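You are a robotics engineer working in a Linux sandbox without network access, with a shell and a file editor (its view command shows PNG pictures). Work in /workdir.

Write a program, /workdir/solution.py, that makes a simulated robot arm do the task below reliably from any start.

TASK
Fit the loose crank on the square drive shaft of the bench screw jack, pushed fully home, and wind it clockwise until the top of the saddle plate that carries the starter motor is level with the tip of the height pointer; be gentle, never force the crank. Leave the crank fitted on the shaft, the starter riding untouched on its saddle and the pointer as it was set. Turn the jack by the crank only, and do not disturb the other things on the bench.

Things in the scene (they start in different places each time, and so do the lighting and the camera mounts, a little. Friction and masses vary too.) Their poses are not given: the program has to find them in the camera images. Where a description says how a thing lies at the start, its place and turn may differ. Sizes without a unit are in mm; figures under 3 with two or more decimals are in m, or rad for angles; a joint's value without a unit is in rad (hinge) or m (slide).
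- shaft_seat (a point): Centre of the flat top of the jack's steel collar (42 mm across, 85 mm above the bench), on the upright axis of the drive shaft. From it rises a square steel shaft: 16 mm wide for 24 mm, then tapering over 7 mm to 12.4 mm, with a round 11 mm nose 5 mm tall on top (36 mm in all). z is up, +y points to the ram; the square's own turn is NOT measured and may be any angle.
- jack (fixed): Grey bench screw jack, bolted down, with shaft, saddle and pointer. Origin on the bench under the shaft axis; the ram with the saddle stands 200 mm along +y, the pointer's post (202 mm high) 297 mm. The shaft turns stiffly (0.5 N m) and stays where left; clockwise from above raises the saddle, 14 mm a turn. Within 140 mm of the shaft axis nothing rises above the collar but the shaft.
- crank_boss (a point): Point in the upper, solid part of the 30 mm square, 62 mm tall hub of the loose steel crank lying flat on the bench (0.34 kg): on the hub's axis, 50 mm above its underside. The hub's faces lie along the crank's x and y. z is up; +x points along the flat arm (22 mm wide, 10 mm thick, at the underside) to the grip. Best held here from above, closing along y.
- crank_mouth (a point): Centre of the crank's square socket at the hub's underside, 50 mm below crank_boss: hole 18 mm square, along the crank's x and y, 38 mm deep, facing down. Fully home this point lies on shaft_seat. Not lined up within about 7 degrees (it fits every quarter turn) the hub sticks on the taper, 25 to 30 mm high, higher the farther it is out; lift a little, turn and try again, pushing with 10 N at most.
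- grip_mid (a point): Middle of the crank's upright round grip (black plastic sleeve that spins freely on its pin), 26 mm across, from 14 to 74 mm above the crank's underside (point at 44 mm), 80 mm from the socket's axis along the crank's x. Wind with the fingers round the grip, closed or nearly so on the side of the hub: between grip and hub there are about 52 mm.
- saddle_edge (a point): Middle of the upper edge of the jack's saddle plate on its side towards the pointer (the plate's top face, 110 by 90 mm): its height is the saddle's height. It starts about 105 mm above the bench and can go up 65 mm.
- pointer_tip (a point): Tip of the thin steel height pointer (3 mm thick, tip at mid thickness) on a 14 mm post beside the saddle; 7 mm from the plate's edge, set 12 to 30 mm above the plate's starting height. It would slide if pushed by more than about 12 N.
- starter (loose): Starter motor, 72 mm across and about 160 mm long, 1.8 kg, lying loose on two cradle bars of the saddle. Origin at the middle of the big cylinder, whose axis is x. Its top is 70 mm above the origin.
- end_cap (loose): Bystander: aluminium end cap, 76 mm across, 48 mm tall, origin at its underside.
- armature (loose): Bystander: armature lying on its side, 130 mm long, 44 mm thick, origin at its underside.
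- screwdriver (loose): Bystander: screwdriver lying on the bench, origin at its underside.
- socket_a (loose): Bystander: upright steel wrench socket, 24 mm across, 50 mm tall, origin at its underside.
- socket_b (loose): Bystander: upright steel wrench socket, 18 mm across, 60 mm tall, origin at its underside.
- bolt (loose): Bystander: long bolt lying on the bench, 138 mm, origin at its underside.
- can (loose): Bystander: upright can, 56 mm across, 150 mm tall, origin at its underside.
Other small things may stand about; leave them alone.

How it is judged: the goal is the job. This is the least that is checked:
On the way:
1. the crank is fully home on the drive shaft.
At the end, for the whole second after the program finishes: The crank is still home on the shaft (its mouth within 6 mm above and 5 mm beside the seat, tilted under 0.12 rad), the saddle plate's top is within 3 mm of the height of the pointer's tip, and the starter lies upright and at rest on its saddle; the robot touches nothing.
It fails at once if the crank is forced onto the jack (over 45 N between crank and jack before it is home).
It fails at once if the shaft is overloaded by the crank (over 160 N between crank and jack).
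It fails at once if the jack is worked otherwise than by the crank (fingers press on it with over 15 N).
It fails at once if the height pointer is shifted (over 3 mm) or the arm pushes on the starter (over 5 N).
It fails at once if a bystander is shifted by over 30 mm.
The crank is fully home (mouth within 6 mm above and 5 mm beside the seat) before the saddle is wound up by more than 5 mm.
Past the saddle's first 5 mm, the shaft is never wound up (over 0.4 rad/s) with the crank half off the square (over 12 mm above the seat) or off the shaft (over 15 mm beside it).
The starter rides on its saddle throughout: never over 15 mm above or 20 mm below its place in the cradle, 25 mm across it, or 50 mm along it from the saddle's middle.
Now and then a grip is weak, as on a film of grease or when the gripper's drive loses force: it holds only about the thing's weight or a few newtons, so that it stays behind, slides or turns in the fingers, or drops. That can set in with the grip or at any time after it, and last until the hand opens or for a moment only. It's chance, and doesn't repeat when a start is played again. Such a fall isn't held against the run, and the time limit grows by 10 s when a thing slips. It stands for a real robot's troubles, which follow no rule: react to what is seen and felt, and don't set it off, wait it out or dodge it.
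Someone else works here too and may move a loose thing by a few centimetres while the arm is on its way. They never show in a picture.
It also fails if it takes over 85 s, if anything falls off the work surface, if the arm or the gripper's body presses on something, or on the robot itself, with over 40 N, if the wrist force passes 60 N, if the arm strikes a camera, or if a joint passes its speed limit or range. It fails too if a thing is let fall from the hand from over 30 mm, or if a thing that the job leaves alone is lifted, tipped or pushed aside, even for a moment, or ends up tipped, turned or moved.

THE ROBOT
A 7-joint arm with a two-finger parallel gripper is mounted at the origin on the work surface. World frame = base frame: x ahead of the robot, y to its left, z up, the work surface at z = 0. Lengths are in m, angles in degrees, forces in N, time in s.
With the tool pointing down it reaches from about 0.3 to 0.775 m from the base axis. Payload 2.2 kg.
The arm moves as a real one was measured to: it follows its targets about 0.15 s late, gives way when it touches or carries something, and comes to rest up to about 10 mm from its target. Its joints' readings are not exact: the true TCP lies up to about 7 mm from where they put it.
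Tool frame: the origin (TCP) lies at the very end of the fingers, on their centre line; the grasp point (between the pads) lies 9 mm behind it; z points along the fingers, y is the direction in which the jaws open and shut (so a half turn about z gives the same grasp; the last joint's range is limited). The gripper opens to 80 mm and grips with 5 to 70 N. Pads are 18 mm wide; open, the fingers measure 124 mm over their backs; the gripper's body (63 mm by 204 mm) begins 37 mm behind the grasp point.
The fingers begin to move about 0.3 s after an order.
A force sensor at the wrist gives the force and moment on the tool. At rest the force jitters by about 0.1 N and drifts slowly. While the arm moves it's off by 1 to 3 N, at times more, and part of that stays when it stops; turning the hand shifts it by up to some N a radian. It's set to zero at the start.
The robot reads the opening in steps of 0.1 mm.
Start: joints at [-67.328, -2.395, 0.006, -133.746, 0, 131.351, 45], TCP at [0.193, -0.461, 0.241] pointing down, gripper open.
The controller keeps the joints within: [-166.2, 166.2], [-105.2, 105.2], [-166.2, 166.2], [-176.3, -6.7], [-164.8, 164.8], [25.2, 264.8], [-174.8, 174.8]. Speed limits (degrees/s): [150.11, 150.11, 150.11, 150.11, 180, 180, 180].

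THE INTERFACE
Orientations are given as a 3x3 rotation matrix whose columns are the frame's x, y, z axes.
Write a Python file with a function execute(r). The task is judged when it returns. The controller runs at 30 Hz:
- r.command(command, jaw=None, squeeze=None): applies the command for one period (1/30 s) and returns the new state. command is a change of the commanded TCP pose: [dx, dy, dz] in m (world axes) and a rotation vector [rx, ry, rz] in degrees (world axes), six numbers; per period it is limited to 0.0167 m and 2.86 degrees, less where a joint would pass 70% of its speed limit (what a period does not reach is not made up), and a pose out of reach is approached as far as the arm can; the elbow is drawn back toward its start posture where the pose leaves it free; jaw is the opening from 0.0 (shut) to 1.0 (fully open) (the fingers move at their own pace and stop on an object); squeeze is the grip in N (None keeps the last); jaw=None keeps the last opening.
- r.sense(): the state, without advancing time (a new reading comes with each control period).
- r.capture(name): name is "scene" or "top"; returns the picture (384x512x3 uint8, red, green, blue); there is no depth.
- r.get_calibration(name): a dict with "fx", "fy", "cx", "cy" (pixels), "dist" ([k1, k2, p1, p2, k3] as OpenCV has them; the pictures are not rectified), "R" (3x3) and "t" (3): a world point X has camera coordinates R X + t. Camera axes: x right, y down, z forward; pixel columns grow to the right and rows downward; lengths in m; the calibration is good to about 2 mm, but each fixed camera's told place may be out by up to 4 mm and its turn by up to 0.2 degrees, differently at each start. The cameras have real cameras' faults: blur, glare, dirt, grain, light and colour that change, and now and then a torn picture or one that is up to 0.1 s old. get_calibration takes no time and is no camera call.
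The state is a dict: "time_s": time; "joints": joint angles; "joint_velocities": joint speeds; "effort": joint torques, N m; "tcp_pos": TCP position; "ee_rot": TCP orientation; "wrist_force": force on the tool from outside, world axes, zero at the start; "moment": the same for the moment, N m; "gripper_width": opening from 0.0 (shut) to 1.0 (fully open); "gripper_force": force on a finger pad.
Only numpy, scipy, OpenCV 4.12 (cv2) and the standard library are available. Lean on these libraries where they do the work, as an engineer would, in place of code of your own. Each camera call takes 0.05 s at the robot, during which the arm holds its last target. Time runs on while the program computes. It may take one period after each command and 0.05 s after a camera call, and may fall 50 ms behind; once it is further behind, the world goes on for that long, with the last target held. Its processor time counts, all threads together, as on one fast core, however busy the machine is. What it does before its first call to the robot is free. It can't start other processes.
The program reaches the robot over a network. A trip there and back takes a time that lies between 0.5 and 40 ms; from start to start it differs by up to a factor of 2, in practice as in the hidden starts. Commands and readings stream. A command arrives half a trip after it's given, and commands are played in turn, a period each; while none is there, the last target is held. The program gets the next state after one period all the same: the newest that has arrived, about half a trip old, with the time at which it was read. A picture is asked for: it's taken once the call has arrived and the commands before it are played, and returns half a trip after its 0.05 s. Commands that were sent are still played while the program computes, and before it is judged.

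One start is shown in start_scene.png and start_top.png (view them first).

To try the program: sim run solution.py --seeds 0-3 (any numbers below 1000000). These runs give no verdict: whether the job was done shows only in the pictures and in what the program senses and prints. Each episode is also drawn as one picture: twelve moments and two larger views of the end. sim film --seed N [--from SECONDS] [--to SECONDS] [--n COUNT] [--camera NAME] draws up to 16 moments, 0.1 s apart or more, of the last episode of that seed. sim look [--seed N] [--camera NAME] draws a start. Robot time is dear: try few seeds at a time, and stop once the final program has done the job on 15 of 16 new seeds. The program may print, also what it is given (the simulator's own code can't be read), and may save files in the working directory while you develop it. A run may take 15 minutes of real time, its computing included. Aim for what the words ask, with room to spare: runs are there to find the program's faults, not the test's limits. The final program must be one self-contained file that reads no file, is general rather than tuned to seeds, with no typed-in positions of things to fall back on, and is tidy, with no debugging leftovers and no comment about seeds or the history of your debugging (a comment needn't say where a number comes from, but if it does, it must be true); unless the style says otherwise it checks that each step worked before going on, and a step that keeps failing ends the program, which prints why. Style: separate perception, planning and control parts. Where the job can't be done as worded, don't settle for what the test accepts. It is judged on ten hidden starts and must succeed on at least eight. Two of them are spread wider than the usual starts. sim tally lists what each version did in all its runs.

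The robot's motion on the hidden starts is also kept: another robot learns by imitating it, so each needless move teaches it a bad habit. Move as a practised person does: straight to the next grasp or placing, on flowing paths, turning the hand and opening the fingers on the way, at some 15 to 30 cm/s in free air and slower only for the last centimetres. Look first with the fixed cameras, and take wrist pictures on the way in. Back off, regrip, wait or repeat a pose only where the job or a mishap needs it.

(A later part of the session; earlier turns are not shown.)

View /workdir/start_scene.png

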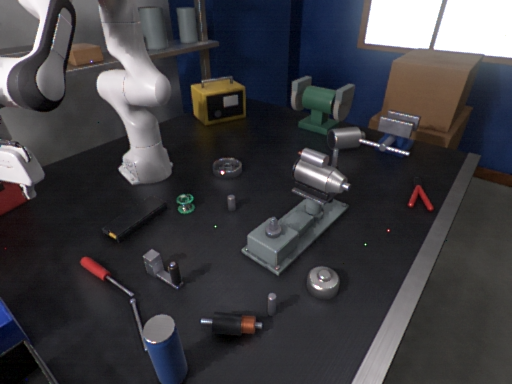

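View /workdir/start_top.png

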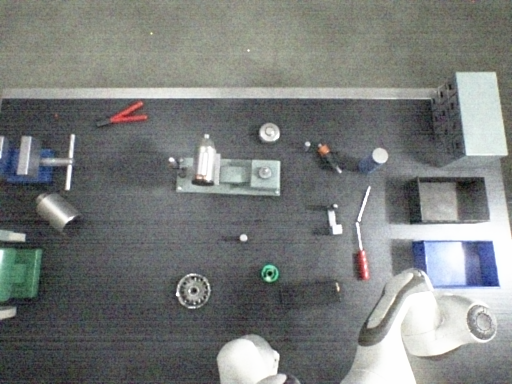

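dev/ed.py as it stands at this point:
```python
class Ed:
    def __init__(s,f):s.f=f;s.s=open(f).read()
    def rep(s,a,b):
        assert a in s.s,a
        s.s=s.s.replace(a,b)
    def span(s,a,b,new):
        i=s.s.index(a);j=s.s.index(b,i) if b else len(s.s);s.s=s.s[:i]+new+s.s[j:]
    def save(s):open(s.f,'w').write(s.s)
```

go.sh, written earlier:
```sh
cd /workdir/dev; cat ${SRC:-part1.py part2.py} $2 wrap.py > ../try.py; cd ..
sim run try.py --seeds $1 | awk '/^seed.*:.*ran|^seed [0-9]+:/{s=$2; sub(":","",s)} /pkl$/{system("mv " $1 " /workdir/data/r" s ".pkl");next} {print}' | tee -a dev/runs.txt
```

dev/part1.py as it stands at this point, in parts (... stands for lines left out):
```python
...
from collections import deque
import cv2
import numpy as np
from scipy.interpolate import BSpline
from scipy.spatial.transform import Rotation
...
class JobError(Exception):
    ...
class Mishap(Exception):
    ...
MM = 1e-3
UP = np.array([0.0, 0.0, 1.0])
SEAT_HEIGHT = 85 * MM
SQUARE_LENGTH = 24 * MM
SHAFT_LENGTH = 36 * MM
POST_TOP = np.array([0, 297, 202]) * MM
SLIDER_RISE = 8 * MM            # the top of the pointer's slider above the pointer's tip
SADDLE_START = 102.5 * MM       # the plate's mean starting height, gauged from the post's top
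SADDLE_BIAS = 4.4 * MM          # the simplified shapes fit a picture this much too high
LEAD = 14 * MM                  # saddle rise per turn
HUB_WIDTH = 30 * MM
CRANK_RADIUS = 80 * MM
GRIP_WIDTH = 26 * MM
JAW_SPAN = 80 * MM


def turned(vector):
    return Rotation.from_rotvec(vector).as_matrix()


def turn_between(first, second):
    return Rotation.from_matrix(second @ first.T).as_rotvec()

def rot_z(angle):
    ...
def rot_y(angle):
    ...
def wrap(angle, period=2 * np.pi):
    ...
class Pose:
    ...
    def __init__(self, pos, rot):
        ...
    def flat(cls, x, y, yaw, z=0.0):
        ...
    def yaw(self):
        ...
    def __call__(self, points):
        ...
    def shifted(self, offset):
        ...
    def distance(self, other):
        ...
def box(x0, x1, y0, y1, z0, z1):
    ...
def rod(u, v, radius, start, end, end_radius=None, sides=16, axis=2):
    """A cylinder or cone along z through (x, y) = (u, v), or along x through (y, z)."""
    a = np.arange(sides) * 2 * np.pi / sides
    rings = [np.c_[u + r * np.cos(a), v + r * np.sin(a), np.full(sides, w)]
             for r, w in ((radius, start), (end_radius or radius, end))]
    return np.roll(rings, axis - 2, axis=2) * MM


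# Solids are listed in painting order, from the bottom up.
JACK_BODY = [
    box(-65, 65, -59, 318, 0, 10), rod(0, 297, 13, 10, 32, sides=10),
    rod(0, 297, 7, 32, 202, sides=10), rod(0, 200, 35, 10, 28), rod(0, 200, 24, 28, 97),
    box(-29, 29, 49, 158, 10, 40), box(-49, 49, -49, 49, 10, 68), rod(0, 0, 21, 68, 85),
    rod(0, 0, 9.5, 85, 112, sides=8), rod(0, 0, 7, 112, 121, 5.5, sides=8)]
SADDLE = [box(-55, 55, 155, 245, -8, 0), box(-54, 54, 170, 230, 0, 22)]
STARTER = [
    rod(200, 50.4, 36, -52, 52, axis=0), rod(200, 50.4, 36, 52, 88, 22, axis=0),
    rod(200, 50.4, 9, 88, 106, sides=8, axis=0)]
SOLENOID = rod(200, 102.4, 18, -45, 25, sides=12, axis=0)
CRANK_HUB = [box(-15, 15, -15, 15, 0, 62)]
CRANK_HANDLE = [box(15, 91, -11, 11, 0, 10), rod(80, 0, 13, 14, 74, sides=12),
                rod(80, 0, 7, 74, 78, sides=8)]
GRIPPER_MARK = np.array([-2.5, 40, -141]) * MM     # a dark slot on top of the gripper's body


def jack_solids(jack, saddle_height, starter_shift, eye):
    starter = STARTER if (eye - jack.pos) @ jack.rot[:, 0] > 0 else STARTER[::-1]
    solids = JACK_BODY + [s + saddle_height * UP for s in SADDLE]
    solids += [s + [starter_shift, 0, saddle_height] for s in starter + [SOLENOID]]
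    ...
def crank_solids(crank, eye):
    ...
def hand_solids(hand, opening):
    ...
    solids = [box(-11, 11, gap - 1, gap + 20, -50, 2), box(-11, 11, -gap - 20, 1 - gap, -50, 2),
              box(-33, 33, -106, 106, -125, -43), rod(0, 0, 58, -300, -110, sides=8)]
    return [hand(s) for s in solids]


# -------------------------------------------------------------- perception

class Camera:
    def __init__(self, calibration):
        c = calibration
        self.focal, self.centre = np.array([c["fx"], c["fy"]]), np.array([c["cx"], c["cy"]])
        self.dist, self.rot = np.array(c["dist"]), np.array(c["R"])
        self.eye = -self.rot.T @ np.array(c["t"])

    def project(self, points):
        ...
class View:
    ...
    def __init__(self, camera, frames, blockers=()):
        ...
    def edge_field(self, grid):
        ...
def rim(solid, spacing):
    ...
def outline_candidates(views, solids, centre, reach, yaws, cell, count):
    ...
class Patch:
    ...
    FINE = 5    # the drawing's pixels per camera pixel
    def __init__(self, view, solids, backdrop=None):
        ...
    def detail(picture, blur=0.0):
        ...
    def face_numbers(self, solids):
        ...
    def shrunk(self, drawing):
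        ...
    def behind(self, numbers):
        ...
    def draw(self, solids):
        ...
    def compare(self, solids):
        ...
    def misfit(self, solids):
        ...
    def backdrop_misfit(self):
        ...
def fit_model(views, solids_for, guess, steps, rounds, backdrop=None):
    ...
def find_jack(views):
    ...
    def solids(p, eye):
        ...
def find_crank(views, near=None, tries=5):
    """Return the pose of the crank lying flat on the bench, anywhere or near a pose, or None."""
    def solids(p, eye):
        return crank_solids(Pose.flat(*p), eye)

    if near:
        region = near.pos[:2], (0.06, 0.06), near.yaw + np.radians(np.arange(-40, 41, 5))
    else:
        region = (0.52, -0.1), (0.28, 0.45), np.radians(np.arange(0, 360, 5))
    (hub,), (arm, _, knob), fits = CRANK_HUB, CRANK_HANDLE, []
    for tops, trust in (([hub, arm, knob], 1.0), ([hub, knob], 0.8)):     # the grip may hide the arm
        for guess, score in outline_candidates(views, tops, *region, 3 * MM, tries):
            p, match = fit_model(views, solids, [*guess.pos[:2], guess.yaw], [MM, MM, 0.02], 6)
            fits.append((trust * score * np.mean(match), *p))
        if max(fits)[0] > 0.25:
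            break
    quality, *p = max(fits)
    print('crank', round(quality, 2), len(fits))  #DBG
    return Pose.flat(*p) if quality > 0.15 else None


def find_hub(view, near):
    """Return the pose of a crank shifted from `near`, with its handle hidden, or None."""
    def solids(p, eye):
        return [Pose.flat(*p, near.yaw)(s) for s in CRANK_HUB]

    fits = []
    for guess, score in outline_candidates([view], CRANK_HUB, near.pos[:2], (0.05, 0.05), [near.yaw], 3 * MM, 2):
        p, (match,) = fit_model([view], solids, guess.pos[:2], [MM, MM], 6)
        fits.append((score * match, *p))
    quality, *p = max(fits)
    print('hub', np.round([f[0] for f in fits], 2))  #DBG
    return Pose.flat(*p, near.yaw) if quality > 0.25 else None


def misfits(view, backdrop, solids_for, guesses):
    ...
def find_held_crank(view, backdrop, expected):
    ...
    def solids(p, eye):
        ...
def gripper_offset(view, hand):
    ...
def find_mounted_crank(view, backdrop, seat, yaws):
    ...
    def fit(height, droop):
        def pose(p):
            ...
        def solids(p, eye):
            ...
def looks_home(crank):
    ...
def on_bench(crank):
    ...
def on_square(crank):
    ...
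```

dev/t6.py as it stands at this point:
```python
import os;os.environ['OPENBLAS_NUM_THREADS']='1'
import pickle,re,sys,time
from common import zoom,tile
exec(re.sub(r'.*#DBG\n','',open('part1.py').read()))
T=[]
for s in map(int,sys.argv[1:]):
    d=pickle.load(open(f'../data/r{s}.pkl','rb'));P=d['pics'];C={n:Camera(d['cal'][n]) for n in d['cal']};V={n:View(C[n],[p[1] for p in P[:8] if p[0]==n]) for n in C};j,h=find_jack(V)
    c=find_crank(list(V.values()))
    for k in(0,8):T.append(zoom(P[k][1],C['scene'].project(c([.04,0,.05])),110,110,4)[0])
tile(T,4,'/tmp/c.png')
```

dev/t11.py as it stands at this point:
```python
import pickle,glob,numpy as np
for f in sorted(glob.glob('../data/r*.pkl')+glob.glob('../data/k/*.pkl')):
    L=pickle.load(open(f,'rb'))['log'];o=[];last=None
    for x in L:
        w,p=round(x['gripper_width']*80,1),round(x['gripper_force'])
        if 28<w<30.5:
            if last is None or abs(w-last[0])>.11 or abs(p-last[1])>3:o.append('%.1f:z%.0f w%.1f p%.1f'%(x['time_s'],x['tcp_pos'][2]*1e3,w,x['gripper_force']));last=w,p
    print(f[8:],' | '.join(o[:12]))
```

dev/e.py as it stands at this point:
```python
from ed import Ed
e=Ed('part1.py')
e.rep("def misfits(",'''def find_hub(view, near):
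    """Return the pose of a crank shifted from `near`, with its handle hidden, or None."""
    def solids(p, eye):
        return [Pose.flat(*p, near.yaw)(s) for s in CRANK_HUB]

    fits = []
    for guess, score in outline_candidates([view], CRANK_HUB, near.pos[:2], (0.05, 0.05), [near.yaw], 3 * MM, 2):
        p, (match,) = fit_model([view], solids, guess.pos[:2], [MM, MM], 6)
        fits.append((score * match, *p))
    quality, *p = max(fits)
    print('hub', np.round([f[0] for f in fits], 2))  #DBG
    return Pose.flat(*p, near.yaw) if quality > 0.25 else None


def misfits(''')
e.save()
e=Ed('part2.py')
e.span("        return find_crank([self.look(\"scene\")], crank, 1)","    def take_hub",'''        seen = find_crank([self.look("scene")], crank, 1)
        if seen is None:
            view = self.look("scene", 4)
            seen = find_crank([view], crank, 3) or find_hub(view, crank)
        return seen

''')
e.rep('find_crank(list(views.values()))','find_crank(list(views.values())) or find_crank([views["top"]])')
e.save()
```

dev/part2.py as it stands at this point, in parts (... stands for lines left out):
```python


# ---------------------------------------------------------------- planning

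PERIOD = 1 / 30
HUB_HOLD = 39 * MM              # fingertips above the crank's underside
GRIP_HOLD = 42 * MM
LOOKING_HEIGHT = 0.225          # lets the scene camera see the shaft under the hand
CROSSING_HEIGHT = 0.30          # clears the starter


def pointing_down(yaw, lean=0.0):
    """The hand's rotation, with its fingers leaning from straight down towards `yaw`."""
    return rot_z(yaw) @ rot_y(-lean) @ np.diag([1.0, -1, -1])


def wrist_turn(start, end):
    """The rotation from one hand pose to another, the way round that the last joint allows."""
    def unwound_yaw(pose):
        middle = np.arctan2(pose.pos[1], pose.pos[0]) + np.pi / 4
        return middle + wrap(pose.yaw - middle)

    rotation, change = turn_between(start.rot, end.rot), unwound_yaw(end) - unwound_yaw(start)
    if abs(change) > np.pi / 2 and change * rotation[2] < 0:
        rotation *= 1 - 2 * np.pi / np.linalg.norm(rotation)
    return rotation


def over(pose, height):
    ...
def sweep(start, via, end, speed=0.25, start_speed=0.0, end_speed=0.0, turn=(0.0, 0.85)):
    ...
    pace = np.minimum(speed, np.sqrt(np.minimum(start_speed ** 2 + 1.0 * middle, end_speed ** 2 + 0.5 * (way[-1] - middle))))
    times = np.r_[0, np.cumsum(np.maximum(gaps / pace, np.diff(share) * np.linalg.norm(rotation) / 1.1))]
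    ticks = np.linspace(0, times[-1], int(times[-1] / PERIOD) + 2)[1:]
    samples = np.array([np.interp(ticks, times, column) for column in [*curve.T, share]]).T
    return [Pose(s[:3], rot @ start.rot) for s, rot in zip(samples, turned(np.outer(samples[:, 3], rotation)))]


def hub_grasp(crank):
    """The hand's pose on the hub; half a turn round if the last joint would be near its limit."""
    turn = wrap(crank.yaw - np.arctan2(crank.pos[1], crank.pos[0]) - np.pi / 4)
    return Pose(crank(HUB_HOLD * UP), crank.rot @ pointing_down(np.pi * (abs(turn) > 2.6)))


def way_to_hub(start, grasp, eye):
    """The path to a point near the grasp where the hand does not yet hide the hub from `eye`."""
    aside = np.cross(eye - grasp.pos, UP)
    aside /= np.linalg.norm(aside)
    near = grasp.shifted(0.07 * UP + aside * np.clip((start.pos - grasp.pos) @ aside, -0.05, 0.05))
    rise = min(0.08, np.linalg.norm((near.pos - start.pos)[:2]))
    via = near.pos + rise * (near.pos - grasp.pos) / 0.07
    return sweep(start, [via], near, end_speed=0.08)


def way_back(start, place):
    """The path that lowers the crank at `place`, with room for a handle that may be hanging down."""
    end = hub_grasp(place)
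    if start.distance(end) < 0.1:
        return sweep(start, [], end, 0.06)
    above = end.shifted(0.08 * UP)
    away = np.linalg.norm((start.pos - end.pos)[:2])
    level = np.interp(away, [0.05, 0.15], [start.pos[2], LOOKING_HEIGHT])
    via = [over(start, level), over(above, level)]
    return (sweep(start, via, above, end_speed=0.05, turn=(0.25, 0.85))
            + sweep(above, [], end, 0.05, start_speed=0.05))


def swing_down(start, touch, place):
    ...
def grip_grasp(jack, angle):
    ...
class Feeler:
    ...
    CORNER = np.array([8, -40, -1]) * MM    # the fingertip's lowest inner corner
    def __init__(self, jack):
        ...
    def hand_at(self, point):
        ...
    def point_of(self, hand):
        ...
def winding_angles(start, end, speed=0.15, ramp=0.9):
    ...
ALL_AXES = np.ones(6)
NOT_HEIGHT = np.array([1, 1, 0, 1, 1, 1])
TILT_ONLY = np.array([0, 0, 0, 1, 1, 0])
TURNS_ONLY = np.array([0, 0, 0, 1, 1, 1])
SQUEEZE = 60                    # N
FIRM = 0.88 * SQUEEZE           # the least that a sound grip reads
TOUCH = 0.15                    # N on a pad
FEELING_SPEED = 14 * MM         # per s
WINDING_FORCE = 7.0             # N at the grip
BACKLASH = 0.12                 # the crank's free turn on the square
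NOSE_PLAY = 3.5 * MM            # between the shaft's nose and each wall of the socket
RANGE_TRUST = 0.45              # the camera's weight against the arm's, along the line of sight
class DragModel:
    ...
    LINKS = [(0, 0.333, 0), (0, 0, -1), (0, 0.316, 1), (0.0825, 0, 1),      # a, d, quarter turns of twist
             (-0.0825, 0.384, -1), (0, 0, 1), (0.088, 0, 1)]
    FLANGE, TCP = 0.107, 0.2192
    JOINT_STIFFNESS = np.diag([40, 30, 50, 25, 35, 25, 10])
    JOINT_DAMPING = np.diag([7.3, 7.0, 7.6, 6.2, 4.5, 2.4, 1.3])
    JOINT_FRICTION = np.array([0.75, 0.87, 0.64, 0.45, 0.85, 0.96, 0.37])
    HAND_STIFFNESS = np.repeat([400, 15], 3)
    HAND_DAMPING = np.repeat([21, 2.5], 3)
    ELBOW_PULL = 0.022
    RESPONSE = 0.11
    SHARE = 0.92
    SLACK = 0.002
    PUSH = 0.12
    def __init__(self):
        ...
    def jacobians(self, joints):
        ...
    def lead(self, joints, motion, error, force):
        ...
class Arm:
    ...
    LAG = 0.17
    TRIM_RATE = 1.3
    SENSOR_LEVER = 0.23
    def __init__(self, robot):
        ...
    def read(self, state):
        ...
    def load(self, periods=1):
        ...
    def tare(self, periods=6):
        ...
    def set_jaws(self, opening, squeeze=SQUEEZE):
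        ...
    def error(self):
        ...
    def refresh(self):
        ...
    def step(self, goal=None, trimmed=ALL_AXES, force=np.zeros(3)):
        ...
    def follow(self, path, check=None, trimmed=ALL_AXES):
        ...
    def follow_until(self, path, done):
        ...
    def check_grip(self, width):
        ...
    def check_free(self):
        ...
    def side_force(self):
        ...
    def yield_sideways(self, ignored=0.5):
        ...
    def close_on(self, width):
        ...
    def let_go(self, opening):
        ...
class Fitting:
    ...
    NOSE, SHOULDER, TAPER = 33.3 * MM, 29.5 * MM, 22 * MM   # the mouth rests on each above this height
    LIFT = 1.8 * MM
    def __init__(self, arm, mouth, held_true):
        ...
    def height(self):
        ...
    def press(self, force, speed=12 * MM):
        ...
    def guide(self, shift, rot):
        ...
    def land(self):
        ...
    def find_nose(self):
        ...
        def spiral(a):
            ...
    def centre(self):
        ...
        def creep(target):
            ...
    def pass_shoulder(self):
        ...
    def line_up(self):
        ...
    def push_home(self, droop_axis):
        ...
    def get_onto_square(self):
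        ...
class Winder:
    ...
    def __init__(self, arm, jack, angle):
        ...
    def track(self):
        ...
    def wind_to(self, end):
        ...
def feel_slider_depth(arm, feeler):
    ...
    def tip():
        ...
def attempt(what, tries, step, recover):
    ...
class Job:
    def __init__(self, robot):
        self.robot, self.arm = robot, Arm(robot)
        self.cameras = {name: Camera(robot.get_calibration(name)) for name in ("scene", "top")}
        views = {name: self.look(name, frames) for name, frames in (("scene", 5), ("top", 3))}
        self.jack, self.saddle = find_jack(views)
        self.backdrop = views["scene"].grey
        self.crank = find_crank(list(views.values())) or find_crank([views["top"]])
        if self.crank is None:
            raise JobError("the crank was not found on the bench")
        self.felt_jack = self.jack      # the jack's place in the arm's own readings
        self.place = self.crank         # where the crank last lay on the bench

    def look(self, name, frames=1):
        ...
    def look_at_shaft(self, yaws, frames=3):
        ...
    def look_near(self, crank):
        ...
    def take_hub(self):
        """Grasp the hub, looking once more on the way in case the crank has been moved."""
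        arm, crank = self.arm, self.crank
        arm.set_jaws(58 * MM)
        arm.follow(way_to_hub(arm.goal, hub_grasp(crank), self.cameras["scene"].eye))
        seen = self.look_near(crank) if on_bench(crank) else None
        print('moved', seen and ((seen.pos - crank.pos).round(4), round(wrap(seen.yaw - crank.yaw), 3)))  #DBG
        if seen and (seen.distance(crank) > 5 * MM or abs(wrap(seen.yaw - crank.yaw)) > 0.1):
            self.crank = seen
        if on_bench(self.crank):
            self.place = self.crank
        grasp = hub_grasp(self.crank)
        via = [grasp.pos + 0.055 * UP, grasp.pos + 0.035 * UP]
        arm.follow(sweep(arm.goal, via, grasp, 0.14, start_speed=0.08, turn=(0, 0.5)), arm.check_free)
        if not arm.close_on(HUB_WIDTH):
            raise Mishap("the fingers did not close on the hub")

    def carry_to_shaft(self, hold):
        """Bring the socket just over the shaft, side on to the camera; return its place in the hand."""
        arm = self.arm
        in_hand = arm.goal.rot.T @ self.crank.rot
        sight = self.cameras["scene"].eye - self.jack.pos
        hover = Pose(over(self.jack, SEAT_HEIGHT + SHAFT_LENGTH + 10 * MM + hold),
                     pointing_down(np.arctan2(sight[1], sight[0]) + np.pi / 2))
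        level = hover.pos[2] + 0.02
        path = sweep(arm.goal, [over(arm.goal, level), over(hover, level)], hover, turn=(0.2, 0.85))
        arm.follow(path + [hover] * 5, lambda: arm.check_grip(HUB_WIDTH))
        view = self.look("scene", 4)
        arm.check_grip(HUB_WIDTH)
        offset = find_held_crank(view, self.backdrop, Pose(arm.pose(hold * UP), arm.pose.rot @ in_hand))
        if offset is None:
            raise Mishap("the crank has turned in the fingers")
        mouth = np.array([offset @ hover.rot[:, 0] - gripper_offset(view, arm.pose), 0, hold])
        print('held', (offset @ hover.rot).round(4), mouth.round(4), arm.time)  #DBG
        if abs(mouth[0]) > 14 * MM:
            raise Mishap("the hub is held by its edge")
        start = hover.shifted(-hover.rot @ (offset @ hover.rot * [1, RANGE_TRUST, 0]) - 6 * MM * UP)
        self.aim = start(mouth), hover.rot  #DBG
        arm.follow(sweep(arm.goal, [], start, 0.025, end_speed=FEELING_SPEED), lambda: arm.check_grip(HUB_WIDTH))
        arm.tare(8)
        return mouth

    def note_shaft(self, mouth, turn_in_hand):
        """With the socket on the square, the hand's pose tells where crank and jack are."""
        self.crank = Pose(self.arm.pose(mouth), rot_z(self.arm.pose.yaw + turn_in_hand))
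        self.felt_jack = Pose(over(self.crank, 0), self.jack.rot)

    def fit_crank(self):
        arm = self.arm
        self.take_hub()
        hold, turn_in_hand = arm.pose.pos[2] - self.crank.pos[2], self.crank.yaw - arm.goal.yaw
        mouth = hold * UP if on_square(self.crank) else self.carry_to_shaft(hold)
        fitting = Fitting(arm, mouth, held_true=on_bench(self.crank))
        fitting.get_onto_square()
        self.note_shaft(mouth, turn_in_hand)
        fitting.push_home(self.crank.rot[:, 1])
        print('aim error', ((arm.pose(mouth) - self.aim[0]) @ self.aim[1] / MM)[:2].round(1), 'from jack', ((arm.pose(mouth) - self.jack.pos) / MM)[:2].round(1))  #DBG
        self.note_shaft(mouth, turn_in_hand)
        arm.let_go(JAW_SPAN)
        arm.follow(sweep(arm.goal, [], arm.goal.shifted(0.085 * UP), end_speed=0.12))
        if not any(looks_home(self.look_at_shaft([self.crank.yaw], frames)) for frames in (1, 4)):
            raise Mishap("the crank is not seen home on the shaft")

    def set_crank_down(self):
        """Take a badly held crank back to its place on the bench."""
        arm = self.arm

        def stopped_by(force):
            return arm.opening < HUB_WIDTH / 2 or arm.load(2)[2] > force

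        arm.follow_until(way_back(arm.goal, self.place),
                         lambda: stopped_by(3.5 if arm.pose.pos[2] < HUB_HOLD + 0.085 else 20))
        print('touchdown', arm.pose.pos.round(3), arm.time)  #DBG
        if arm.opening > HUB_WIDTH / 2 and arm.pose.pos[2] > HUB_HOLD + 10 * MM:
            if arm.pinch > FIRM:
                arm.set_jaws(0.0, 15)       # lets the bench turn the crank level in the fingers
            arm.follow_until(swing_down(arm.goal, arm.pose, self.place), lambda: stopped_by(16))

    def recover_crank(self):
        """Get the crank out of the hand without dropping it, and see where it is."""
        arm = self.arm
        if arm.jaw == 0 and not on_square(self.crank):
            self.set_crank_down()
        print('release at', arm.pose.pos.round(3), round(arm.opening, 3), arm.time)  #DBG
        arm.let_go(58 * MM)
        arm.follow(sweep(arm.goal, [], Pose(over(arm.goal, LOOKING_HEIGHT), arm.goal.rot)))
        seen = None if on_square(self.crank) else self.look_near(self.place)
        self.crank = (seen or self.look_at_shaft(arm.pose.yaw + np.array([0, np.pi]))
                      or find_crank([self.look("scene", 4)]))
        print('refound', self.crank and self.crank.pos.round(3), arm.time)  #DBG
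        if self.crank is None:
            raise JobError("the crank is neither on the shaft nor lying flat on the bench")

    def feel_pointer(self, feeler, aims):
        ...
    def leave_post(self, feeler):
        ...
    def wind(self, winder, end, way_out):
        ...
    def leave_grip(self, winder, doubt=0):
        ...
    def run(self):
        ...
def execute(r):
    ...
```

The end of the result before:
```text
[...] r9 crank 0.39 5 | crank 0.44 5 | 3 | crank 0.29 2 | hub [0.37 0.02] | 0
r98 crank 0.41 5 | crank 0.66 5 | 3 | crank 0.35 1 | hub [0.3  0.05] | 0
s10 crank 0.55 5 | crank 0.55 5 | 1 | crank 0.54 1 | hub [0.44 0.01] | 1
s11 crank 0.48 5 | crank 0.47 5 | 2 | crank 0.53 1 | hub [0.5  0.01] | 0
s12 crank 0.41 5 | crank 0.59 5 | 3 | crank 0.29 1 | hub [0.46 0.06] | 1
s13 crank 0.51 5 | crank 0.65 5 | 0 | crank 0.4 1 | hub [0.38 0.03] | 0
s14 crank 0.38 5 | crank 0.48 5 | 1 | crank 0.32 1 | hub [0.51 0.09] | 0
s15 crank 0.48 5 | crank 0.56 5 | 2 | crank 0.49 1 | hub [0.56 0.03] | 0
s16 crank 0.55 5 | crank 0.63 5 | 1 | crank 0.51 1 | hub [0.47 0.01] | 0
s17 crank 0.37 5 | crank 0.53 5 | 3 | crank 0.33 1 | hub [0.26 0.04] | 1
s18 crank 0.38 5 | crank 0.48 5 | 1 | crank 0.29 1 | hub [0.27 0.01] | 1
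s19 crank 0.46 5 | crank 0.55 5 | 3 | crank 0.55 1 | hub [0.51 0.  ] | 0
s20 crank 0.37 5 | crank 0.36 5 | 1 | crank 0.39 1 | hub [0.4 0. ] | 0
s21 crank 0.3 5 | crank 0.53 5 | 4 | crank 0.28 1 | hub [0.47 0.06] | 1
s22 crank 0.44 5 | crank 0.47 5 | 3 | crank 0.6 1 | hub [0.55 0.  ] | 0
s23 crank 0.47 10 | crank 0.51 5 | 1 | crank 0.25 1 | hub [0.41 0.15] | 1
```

```bash
cd /workdir/dev && sed -i 's/near.yaw) if quality > 0.25/near.yaw) if quality > 0.18/' part1.py && python3 t6.py 20 70 89 0
```

View /tmp/c.png

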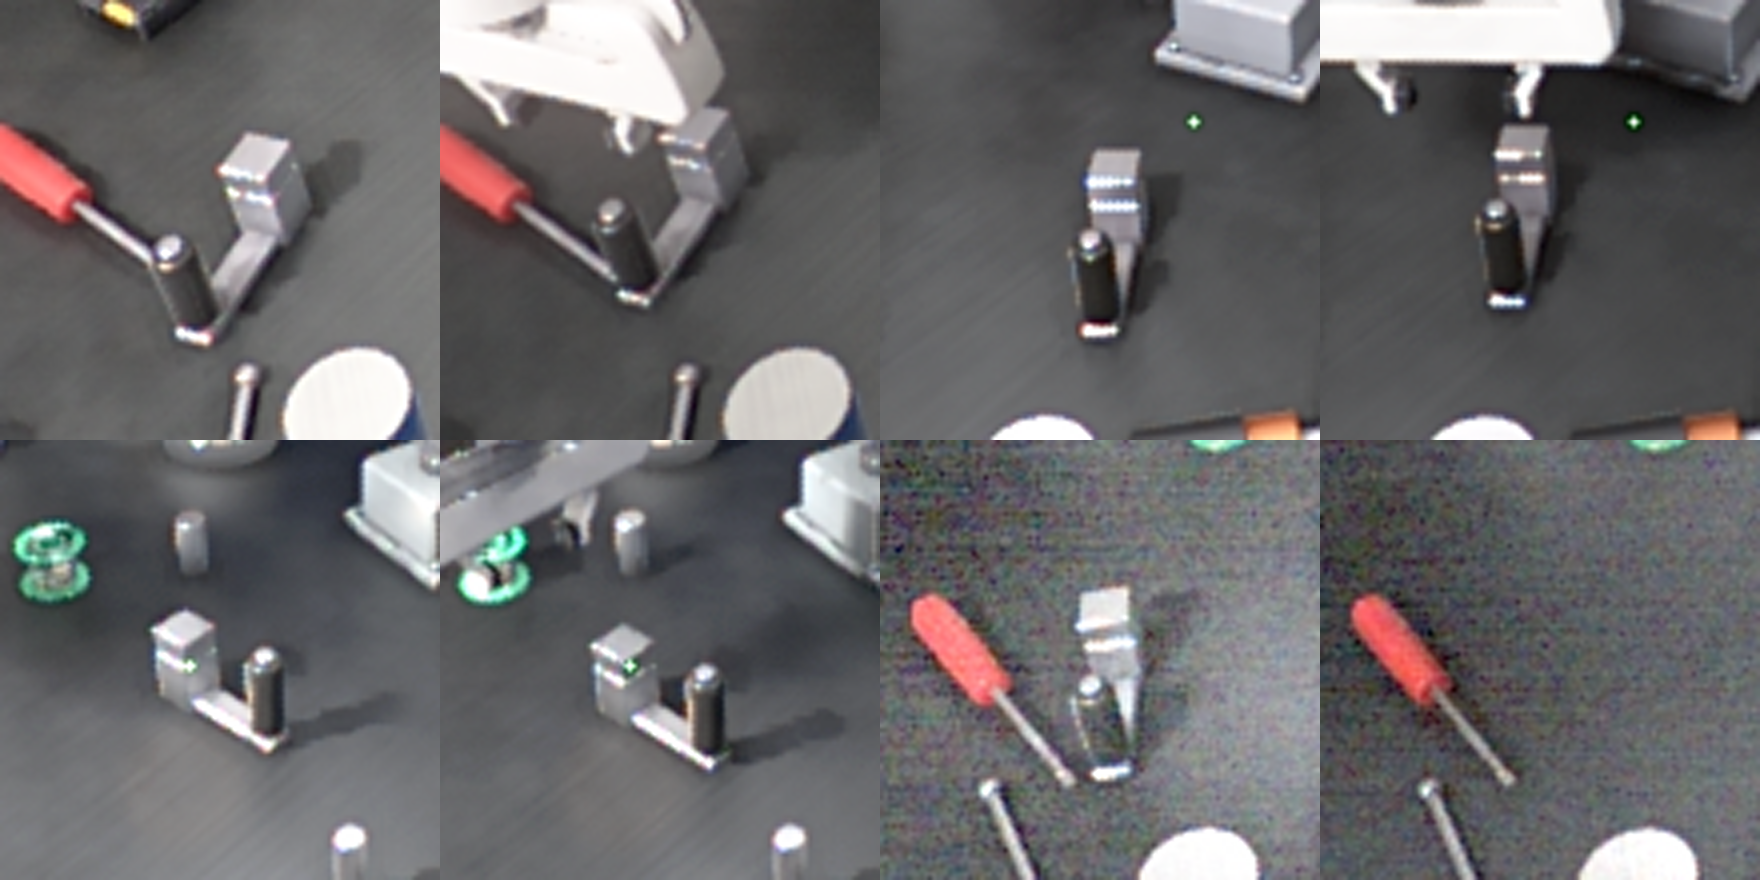

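```bash
cd /workdir/dev && cat > t14.py <<'E'
import os;os.environ['OPENBLAS_NUM_THREADS']='1'
import pickle,re,sys,time,glob
exec(re.sub(r'.*#DBG\n','',open('part1.py').read()))
from multiprocessing import Pool
MV={38:2.2,89:3.3,98:3.2,58:2.7,70:2.9,20:2.3,16:3.0,9:2.9,13:3.5}
def w(f):
    d=pickle.load(open(f,'rb'));C={n:Camera(d['cal'][n]) for n in d['cal']};P=d.get('pics')
    V={n:View(C[n],[p[1] for p in P if p[0]==n and p[2]['time_s']<1.2] if P else d[n]) for n in C};j,h=find_jack(V);c=find_crank(list(V.values()))
    t=time.time();F=outline_candidates(list(V.values()),[rod(0,0,28,0,150)],(.52,-.1),(.3,.45),[0],.003,2);can=F[0][0];t=time.time()-t
    q=np.abs((can.pos-c.pos)@c.rot)[:2];gap=np.linalg.norm(np.maximum(q-[.032,.102],0))-.028
    s=int(f[9:-4]);mv=''
    if P and s in MV:x=min(d['log'],key=lambda x:abs(x['time_s']-MV[s]));mv=(x['tcp_pos']-c.pos).round(2)
    return '%s can %s %.2f %.2f crank %s %.0f gap %.0f jack %s %.0f %s t%.3f'%(f[8:-4],can.pos[:2].round(2),F[0][1],F[1][1],c.pos[:2].round(2),np.degrees(c.yaw),gap/MM,j.pos[:2].round(2),np.degrees(j.yaw),mv,t)
with Pool(4) as P:print(*P.map(w,sorted(glob.glob('../data/r*.pkl')+glob.glob('../data/s2?.pkl')+glob.glob('../data/s1[79].pkl'))),sep='\n')
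E
python3 t14.py
```

```text
r0 can [ 0.68 -0.41] 1.03 0.64 crank [ 0.42 -0.28] -42 gap 211 jack [ 0.5  -0.06] -17  t0.022
r1 can [ 0.6  -0.39] 0.94 0.55 crank [ 0.58 -0.18] 31 gap 81 jack [0.47 0.19] 15  t0.017
r10 can [ 0.61 -0.42] 1.01 0.62 crank [ 0.42 -0.3 ] 11 gap 112 jack [0.56 0.04] -12  t0.019
r11 can [ 0.62 -0.45] 0.93 0.52 crank [ 0.58 -0.24] -18 gap 84 jack [0.53 0.02] -16  t0.019
r12 can [ 0.64 -0.44] 1.00 0.55 crank [ 0.53 -0.26] -44 gap 140 jack [0.43 0.21] -11  t0.019
r13 can [ 0.6  -0.39] 1.00 0.65 crank [ 0.57 -0.1 ] -11 gap 152 jack [0.53 0.11] -8 [-0.15 -0.14  0.19] t0.023
r14 can [ 0.62 -0.36] 1.02 0.55 crank [ 0.4  -0.31] -24 gap 168 jack [0.65 0.13] 12  t0.016
r15 can [ 0.62 -0.4 ] 1.03 0.62 crank [ 0.59 -0.17] 20 gap 96 jack [0.5  0.04] -16  t0.019
r16 can [ 0.66 -0.38] 1.03 0.61 crank [ 0.46 -0.15] 24 gap 172 jack [0.6  0.02] -5 [-0.12 -0.15  0.19] t0.021
r18 can [ 0.64 -0.44] 0.99 0.61 crank [ 0.42 -0.22] 1 gap 186 jack [0.52 0.14] -14  t0.022
r2 can [ 0.68 -0.45] 1.03 0.74 crank [ 0.54 -0.28] 22 gap 88 jack [0.61 0.02] -14  t0.018
r20 can [ 0.68 -0.45] 1.02 0.57 crank [ 0.46 -0.35] -69 gap 132 jack [0.49 0.08] 1 [-0.15 -0.1   0.21] t0.022
r28 can [ 0.69 -0.39] 1.03 0.65 crank [ 0.48 -0.19] -22 gap 209 jack [0.56 0.06] -16  t0.024
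r3 can [ 0.67 -0.46] 1.02 0.58 crank [ 0.45 -0.21] -23 gap 245 jack [ 0.56 -0.01] 3  t0.018
r38 can [ 0.65 -0.41] 1.02 0.54 crank [ 0.37 -0.35] -24 gap 215 jack [ 0.47 -0.02] 4 [-0.15 -0.11  0.23] t0.020
r4 can [ 0.67 -0.44] 1.02 0.56 crank [ 0.41 -0.13] 19 gap 273 jack [0.57 0.02] -15  t0.025
r46 can [ 0.66 -0.39] 1.03 0.58 crank [ 0.52 -0.28] -49 gap 123 jack [ 0.51 -0.07] 4  t0.019
r5 can [ 0.64 -0.43] 1.02 0.58 crank [ 0.58 -0.29] 45 gap 21 jack [0.52 0.16] -7  t0.017
r58 can [ 0.66 -0.38] 1.03 0.58 crank [ 0.41 -0.15] 10 gap 213 jack [0.61 0.  ] -10 [-0.11 -0.15  0.19] t0.021
r6 can [ 0.69 -0.41] 1.01 0.66 crank [ 0.5  -0.19] 5 gap 164 jack [ 0.47 -0.01] -4  t0.021
r7 can [ 0.64 -0.46] 1.01 0.65 crank [ 0.46 -0.15] -14 gap 236 jack [0.58 0.  ] -9  t0.015
r70 can [ 0.69 -0.4 ] 1.02 0.56 crank [ 0.5  -0.19] -51 gap 224 jack [0.43 0.03] 16 [-0.11 -0.12  0.18] t0.024
r73 can [ 0.61 -0.4 ] 0.94 0.56 crank [ 0.48 -0.29] 31 gap 34 jack [0.47 0.01] 17  t0.017
r8 can [ 0.69 -0.42] 0.98 0.56 crank [ 0.45 -0.3 ] -44 gap 200 jack [0.54 0.13] 10  t0.022
r89 can [ 0.68 -0.36] 1.02 0.54 crank [ 0.46 -0.1 ] -3 gap 218 jack [0.48 0.19] -16 [-0.1  -0.13  0.18] t0.028
r9 can [ 0.65 -0.41] 1.03 0.64 crank [ 0.5  -0.31] -4 gap 94 jack [0.65 0.09] 10 [-0.07 -0.08  0.16] t0.020
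r98 can [ 0.7  -0.47] 0.98 0.54 crank [ 0.38 -0.18] 3 gap 310 jack [0.51 0.22] -7 [-0.08 -0.13  0.18] t0.017
s17 can [ 0.64 -0.43] 0.94 0.60 crank [ 0.47 -0.16] 35 gap 188 jack [0.53 0.01] -4  t0.020
s19 can [ 0.68 -0.4 ] 1.03 0.64 crank [ 0.58 -0.24] -2 gap 70 jack [0.54 0.03] -15  t0.019
s20 can [ 0.68 -0.45] 1.02 0.54 crank [ 0.46 -0.35] -69 gap 131 jack [0.49 0.08] 1  t0.017
s21 can [ 0.68 -0.39] 1.02 0.64 crank [ 0.57 -0.15] -45 gap 194 jack [0.6  0.04] -14  t0.019
s22 can [ 0.63 -0.41] 0.96 0.73 crank [ 0.53 -0.23] 1 gap 74 jack [0.64 0.04] 5  t0.027
s23 can [ 0.62 -0.38] 1.02 0.63 crank [ 0.38 -0.24] -29 gap 220 jack [0.53 0.02] -13  t0.019
```

```bash
cd /workdir/dev && cat > e.py <<'E'
from ed import Ed
e=Ed('part1.py')
e.rep("GRIPPER_MARK =","CAN = [rod(0, 0, 28, 0, 150)]\nGRIPPER_MARK =")
e.rep("JAW_SPAN = 80 * MM\n","JAW_SPAN = 80 * MM\nGRIPPER_BODY = np.array([63, 204]) * MM\nCAN_RADIUS = 28 * MM\n")
e.rep("rod(0, 0, 28, 0, 150)","rod(0, 0, CAN_RADIUS / MM, 0, 150)")
e.rep("def misfits(",'''def find_can(views):
    """Return the pose of the one bystander tall enough to meet the gripper's body."""
    (can, _), = outline_candidates(views, CAN, *BENCH, [0], 3 * MM, 1)
    return can


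def misfits(''')
e.rep("(0.52, -0.1), (0.28, 0.45), np.rad","*BENCH, np.rad")
e.rep("class Camera:","BENCH = (0.52, -0.1), (0.28, 0.45)     # the middle and half size of the area searched\n\n\nclass Camera:")
e.save()
e=Ed('part2.py')
e.rep("HUB_HOLD = 39","HUB_HOLD = 42")
e.span("def hub_grasp","def way_to_hub",'''def hub_grasp(crank, can):
    """The hand's pose on the hub: jaws across the crank, or along it if the can is in the way."""
    room = np.abs((can.pos - crank.pos) @ crank.rot)[:2] - GRIPPER_BODY / 2
    turn = -np.pi / 2 * (np.linalg.norm(np.maximum(room, 0)) < CAN_RADIUS + 18 * MM)
    if abs(wrap(crank.yaw + turn - easiest_yaw(crank))) > 2.6:
        turn += np.pi
    return Pose(crank(HUB_HOLD * UP), crank.rot @ pointing_down(turn))


''')
e.rep('''def wrist_turn(''','''def easiest_yaw(pose):
    """The hand's yaw that puts the last joint in the middle of its range."""
    return np.arctan2(pose.pos[1], pose.pos[0]) + np.pi / 4


def wrist_turn(''')
e.rep('''        middle = np.arctan2(pose.pos[1], pose.pos[0]) + np.pi / 4
        return middle + wrap(pose.yaw - middle)''','''        return easiest_yaw(pose) + wrap(pose.yaw - easiest_yaw(pose))''')
e.span("    near = grasp.shifted(0.07","def way_back",'''    near = grasp.shifted(0.1 * UP + aside * np.clip((start.pos - grasp.pos) @ aside, -0.04, 0.04))
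    run_in = min(0.5, 5 * np.linalg.norm((near.pos - start.pos)[:2]))
    return sweep(start, [near.pos + run_in * (near.pos - grasp.pos)], near, end_speed=0.08)


''')
e.rep("[grasp.pos + 0.055 * UP, grasp.pos + 0.035 * UP]","[grasp.pos + 0.07 * UP, grasp.pos + 0.04 * UP]")
e.rep("grasp, 0.14, start_speed","grasp, 0.16, start_speed")
e.rep('''def way_back(start, place):
    """The path that lowers the crank at `place`, with room for a handle that may be hanging down."""
    end = hub_grasp(place)
''','''def way_back(start, end):
    """The path that lowers the crank to the bench, with room for a handle that hangs down."""
''')
e.rep("way_back(arm.goal, self.place)","way_back(arm.goal, hub_grasp(self.place, self.can))")
e.rep("hub_grasp(crank), self.cam","hub_grasp(crank, self.can), self.cam")
e.rep("        grasp = hub_grasp(self.crank)\n","        grasp = hub_grasp(self.crank, self.can)\n        self.in_hand = grasp.rot.T @ self.crank.rot\n")
e.rep('''        self.felt_jack = self.jack ''','''        self.can = find_can(views.values())
        self.in_hand = pointing_down(0)     # the crank's rotation in the hand's frame
        self.felt_jack = self.jack     ''')
e.rep("self.place = self.crank         #","self.place = self.crank             #")
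e.span("        in_hand = arm.goal.rot.T","        level = hover",'''        sight = self.cameras["scene"].eye - self.jack.pos
        side_on = pointing_down(np.arctan2(sight[1], sight[0]) + np.pi / 2)
        crosswise = abs(self.in_hand[0, 0]) < 0.5
        hover = Pose(over(self.jack, SEAT_HEIGHT + SHAFT_LENGTH + 10 * MM + hold),
                     rot_z(-np.pi / 2 * crosswise) @ side_on)
''')
e.rep("arm.pose.rot @ in_hand","arm.pose.rot @ self.in_hand")
e.rep('''        mouth = np.array([offset @ hover.rot[:, 0] - gripper_offset(view, arm.pose), 0, hold])
''','''        mouth = hold * UP
        if not crosswise:
            mouth[0] = offset @ side_on[:, 0] - gripper_offset(view, arm.pose)
''')
e.rep("-hover.rot @ (offset @ hover.rot * [","-side_on @ (offset @ side_on * [")
e.rep("def note_shaft(self, mouth, turn_in_hand)","def note_shaft(self, mouth)");e.rep("note_shaft(mouth, turn_in_hand)","note_shaft(mouth)")
e.rep("rot_z(self.arm.pose.yaw + turn_in_hand))","self.arm.pose.rot @ self.in_hand)")
e.rep("hold, turn_in_hand = arm.pose.pos[2] - self.crank.pos[2], self.crank.yaw - arm.goal.yaw","hold = arm.pose.pos[2] - self.crank.pos[2]")
e.span("        self.crank = (seen or self.look_at_shaft","        print('refound'",'''        yaw = Pose(arm.pose.pos, arm.pose.rot @ self.in_hand).yaw
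        self.crank = seen or self.look_at_shaft([yaw]) or find_crank([self.look("scene", 4)])
''')
e.save()
E
python3 e.py; printf '\nCAN_RADIUS = 0.15\n' > xc.py; bash go.sh 5,73 xc.py; bash go.sh 20,69
```

```text
seed 5: ran (38.44 s, 1.1 s of it while the program computed)
  peaks (forces smoothed over 0.04 s; joint_speed as a share of its limit): {'wrist_N': 11.84, 'joint_speed': 0.3}
  printed:
    seen saddle 101.5
    crank 0.4 5
    crank 0.3 1
    moved (array([ 0.002 , -0.0018,  0.    ]), np.float64(0.038))
    droop -0.001 0.44 [-0.0013 -0.0051]
    held [0.0037 0.0038 0.    ] [0.     0.     0.0395] 9.025
    touch 0.0294 10.45
    spiral 0.0
    rest 0.0294 10.4
    seated -0.0002 12.4167 False [ 0. -0. -1.]
    aim error [-0.  0.] from jack [2.3 3.4]
    mounted [ 0.0011 -0.0009  0.0296  0.0129] [0.825 0.994]
    post [1.  7.  7.7] 18.6083
    edge -5.4 8.3 20.3083
    slider [  0.9  -7.3 -52.3] -5.4 0.7 [ 0.2 -0.6  0.7] 22.7083
    pointer 0.1333 saddle 0.1022
    ANGLE 39.2
    short -0.027 35.2417
    mounted [ 1.25979e+01 -1.90000e-03  1.26112e+01  2.16000e-02] [0.738 0.894]
    Done: the crank is home and the saddle is wound up by 31.2 mm.
seed 73: ran (42.94 s, 1.46 s of it while the program computed)
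  peaks (forces smoothed over 0.04 s; joint_speed as a share of its limit): {'wrist_N': 10.95, 'joint_speed': 0.39}
  printed:
    seen saddle 105.6
    crank 0.34 5
    crank 0.3 1
    moved (array([-0.0003,  0.0026,  0.    ]), np.float64(0.001))
    droop -0.003 0.41 [-0.0075  0.0083]
    held [-0.0112  0.0003  0.    ] [0.     0.     0.0406] 8.4833
    touch 0.0355 9.5333
    spiral 9.8
    rest 0.0306 13.7
    centred 15.8667
    rest 0.0294 16.3
    seated -0.0002 19.7 False [ 0.001  0.001 -1.   ]
    aim error [-4.5 -0.4] from jack [0.9 0. ]
    mounted [-0.0299  0.0009  0.0663  0.0137] [0.674 1.046]
    post [0.8 6.6 5.4] 25.05
    edge -0.3 5.4 26.15
    slider [  1.7  -2.  -59.3] -1.2 1.2 [-1.1 -1.7  1.4] 28.9167
    pointer 0.1293 saddle 0.1036
    ANGLE -37.5
    short -0.052 39.75
    mounted [1.26072e+01 2.30000e-03 1.25637e+01 1.80000e-02] [0.823 1.063]
    Done: the crank is home and the saddle is wound up by 25.7 mm.
seed 5 drawn, picture: /workdir/pics/film_92_5.png
seed 73 drawn, picture: /workdir/pics/film_92_73.png
2 run
seed 20: ran (39.09 s, 1.01 s of it while the program computed)
  peaks (forces smoothed over 0.04 s; joint_speed as a share of its limit): {'wrist_N': 11.25, 'joint_speed': 0.29}; upsets: ['crank was moved 26 mm at 2.4 s']
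  printed:
    seen saddle 102.6
    crank 0.35 5
    crank 0.34 1
    moved (array([-0.0206,  0.0152,  0.    ]), np.float64(-0.007))
    droop 0.002 0.48 [-0.0073  0.005 ]
    held [-0.0029 -0.0084  0.    ] [-0.0003  0.      0.0407] 8.9
    touch 0.0306 10.325
    spiral 0.0
    rest 0.0306 10.4
    centred 12.6917
    rest 0.0293 13.2
    seated 0.0 16.5917 False [ 0.  0. -1.]
    aim error [ 0.1 -3.4] from jack [2.4 1.3]
    mounted [-0.0022  0.0001  0.0521  0.0117] [0.618 1.013]
    post [2.5 6.9 6.6] 21.175
    edge -1.6 7.0 22.5417
    slider [  0.9  -2.5 -61.2] -2.5 0.4 [ 0.4 -0.1  0.5] 25.475
    pointer 0.1258 saddle 0.1025
    ANGLE -24.9
    short -0.062 35.9083
    mounted [ 1.25973e+01 -1.00000e-04  1.25534e+01  1.14000e-02] [0.501 1.035]
    Done: the crank is home and the saddle is wound up by 23.3 mm.
seed 69: ran (36.97 s, 1.15 s of it while the program computed)
  peaks (forces smoothed over 0.04 s; joint_speed as a share of its limit): {'wrist_N': 11.07, 'joint_speed': 0.28}; upsets: ['crank was moved 24 mm at 3.0 s']
  printed:
    seen saddle 100.1
    crank 0.37 5
    crank 0.32 1
    moved (array([0.0239, 0.0026, 0.    ]), np.float64(0.003))
    droop 0.023 0.64 [-0.0047  0.0071]
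    held [-0.0007 -0.0085  0.    ] [0.001 0.    0.04 ] 8.825
    touch 0.0295 10.3333
    spiral 0.0
    rest 0.0295 10.3
    seated -0.0001 13.3667 False [ 0.001  0.    -1.   ]
    aim error [ 1.4 -0.7] from jack [ 4.2 -1.3]
    mounted [-0.0227  0.0003  0.0318  0.0147] [0.601 1.023]
    post [2.  8.1 7.5] 18.15
    edge -0.5 7.9 19.4833
    slider [  0.6  -2.4 -57.6] -0.5 1.2 [ 0.2 -1.2  1.1] 22.4167
    pointer 0.1286 saddle 0.1017
    ANGLE 36.7
    short -0.053 33.7833
    mounted [1.26177e+01 1.10000e-03 1.26460e+01 1.35000e-02] [0.732 0.989]
    Done: the crank is home and the saddle is wound up by 26.9 mm.
seed 20 drawn, picture: /workdir/pics/film_94_20.png
seed 69 drawn, picture: /workdir/pics/film_94_69.png
2 run
```

```bash
cd /workdir/dev && cat > clr.py <<'E'
import os;os.environ['OPENBLAS_NUM_THREADS']='1'
import pickle,re,sys
exec(re.sub(r'.*#DBG\n','',open('part1.py').read()))
from multiprocessing import Pool
LO=np.array([-166.2,-105.2,-166.2,-176.3,-164.8,25.2,-174.8]);HI=np.array([166.2,105.2,166.2,-6.7,164.8,264.8,174.8])
def pts(S):return np.vstack([s[0]+(s[1]-s[0])*u for s in S for u in np.linspace(0,1,14)])
def bd(q,lo,hi):return np.linalg.norm(np.maximum(np.maximum(np.array(lo)-q,q-hi),0),axis=1).min()
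def w(s):
    d=pickle.load(open(f'../data/r{s}.pkl','rb'));C={n:Camera(d['cal'][n]) for n in d['cal']};P=d['pics'];L=d['log']
    V={n:View(C[n],[p[1] for p in P[:8] if p[0]==n]) for n in C};j,h=find_jack(V)
    sh=fit_model([V['top']],lambda p,e:jack_solids(j,.107,p[0],e),[0],[.002],8)[0][0]
    tw=[x['time_s'] for x in L if x['gripper_force']>40 and x['gripper_width']<.33][0]
    S=j(pts(STARTER+[SOLENOID])+[sh,0,.107]);Q=j(pts([JACK_BODY[2]]));R=[]
    for x in L:
        g=x['gripper_width']*40;o=[]
        for A in(S+UP*.03*(x['time_s']>tw),Q):
            q=(A-x['tcp_pos'])@x['ee_rot']/MM;q[:,1]=abs(q[:,1])
            o+=[bd(q,[-10,g,-48],[10,g+18,0]),min(bd(q,[-32,0,-141],[32,102,-46]),bd(np.c_[np.hypot(q[:,0],q[:,1]),q[:,2]],[0,-330],[55,-120]))]
        R.append(o)
    R=np.array(R);J=np.array([x['joints'] for x in L]);t=np.array([x['time_s'] for x in L])
    return f'{s} shift {sh/MM:.0f} finger/body-starter, body-post {R.min(0)[[0,1,3]].round()} at {(t[R.argmin(0)]-tw)[[0,1,3]].round(1)} joint margin {np.minimum(J-LO,HI-J).min(0).round()}'
with Pool(4) as P:print(*P.map(w,sys.argv[1:]),sep='\n')
E
python3 clr.py 5 73 20 69 70 13 10 12 14 15 6
```

View /workdir/pics/film_94_69.png

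```text
5 shift -7 finger/body-starter, body-post [37. 23.  9.] at [-3.6 -4.  -3.9] joint margin [ 95.  54. 138.  32. 106.  56.  52.]
73 shift -4 finger/body-starter, body-post [44. 46.  5.] at [-3.7  3.7 -3.5] joint margin [ 99.  75. 133.  19. 114.  69.  79.]
20 shift -0 finger/body-starter, body-post [37. 37.  5.] at [-4.1 -3.8 -3.8] joint margin [ 95.  67. 139.  23. 103.  79.  94.]
69 shift -0 finger/body-starter, body-post [36. 34.  3.] at [-3.8 -3.8 -3.8] joint margin [ 99.  57. 139.  42. 103.  87. 122.]
70 shift 3 finger/body-starter, body-post [39. 50.  1.] at [-4.2  3.8 -4.1] joint margin [ 97.  80. 130.  11. 112.  66.  94.]
13 shift -6 finger/body-starter, body-post [33. 18.  5.] at [-4.1 -3.9 -3.7] joint margin [ 99.  58. 139.  32. 102.  88. 126.]
10 shift -0 finger/body-starter, body-post [35. 23.  7.] at [-4.2 -3.7 -3.7] joint margin [ 99.  58. 139.  35. 101.  90. 129.]
12 shift -2 finger/body-starter, body-post [36. 23.  8.] at [-3.9 -3.9 -3.7] joint margin [ 89.  52. 139.  19. 108.  75. 106.]
14 shift 2 finger/body-starter, body-post [32. 34.  0.] at [-3.9 -3.8 -4. ] joint margin [ 99.  55. 138.  37. 104.  81. 119.]
15 shift 3 finger/body-starter, body-post [33. 21.  4.] at [-3.9 -3.9 -3.7] joint margin [ 99.  63. 140.  24. 100.  85. 128.]
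6 shift 7 finger/body-starter, body-post [38. 44.  5.] at [-4.5 -3.5 -4.4] joint margin [ 99.  70. 136.  19. 105.  73. 121.]
```

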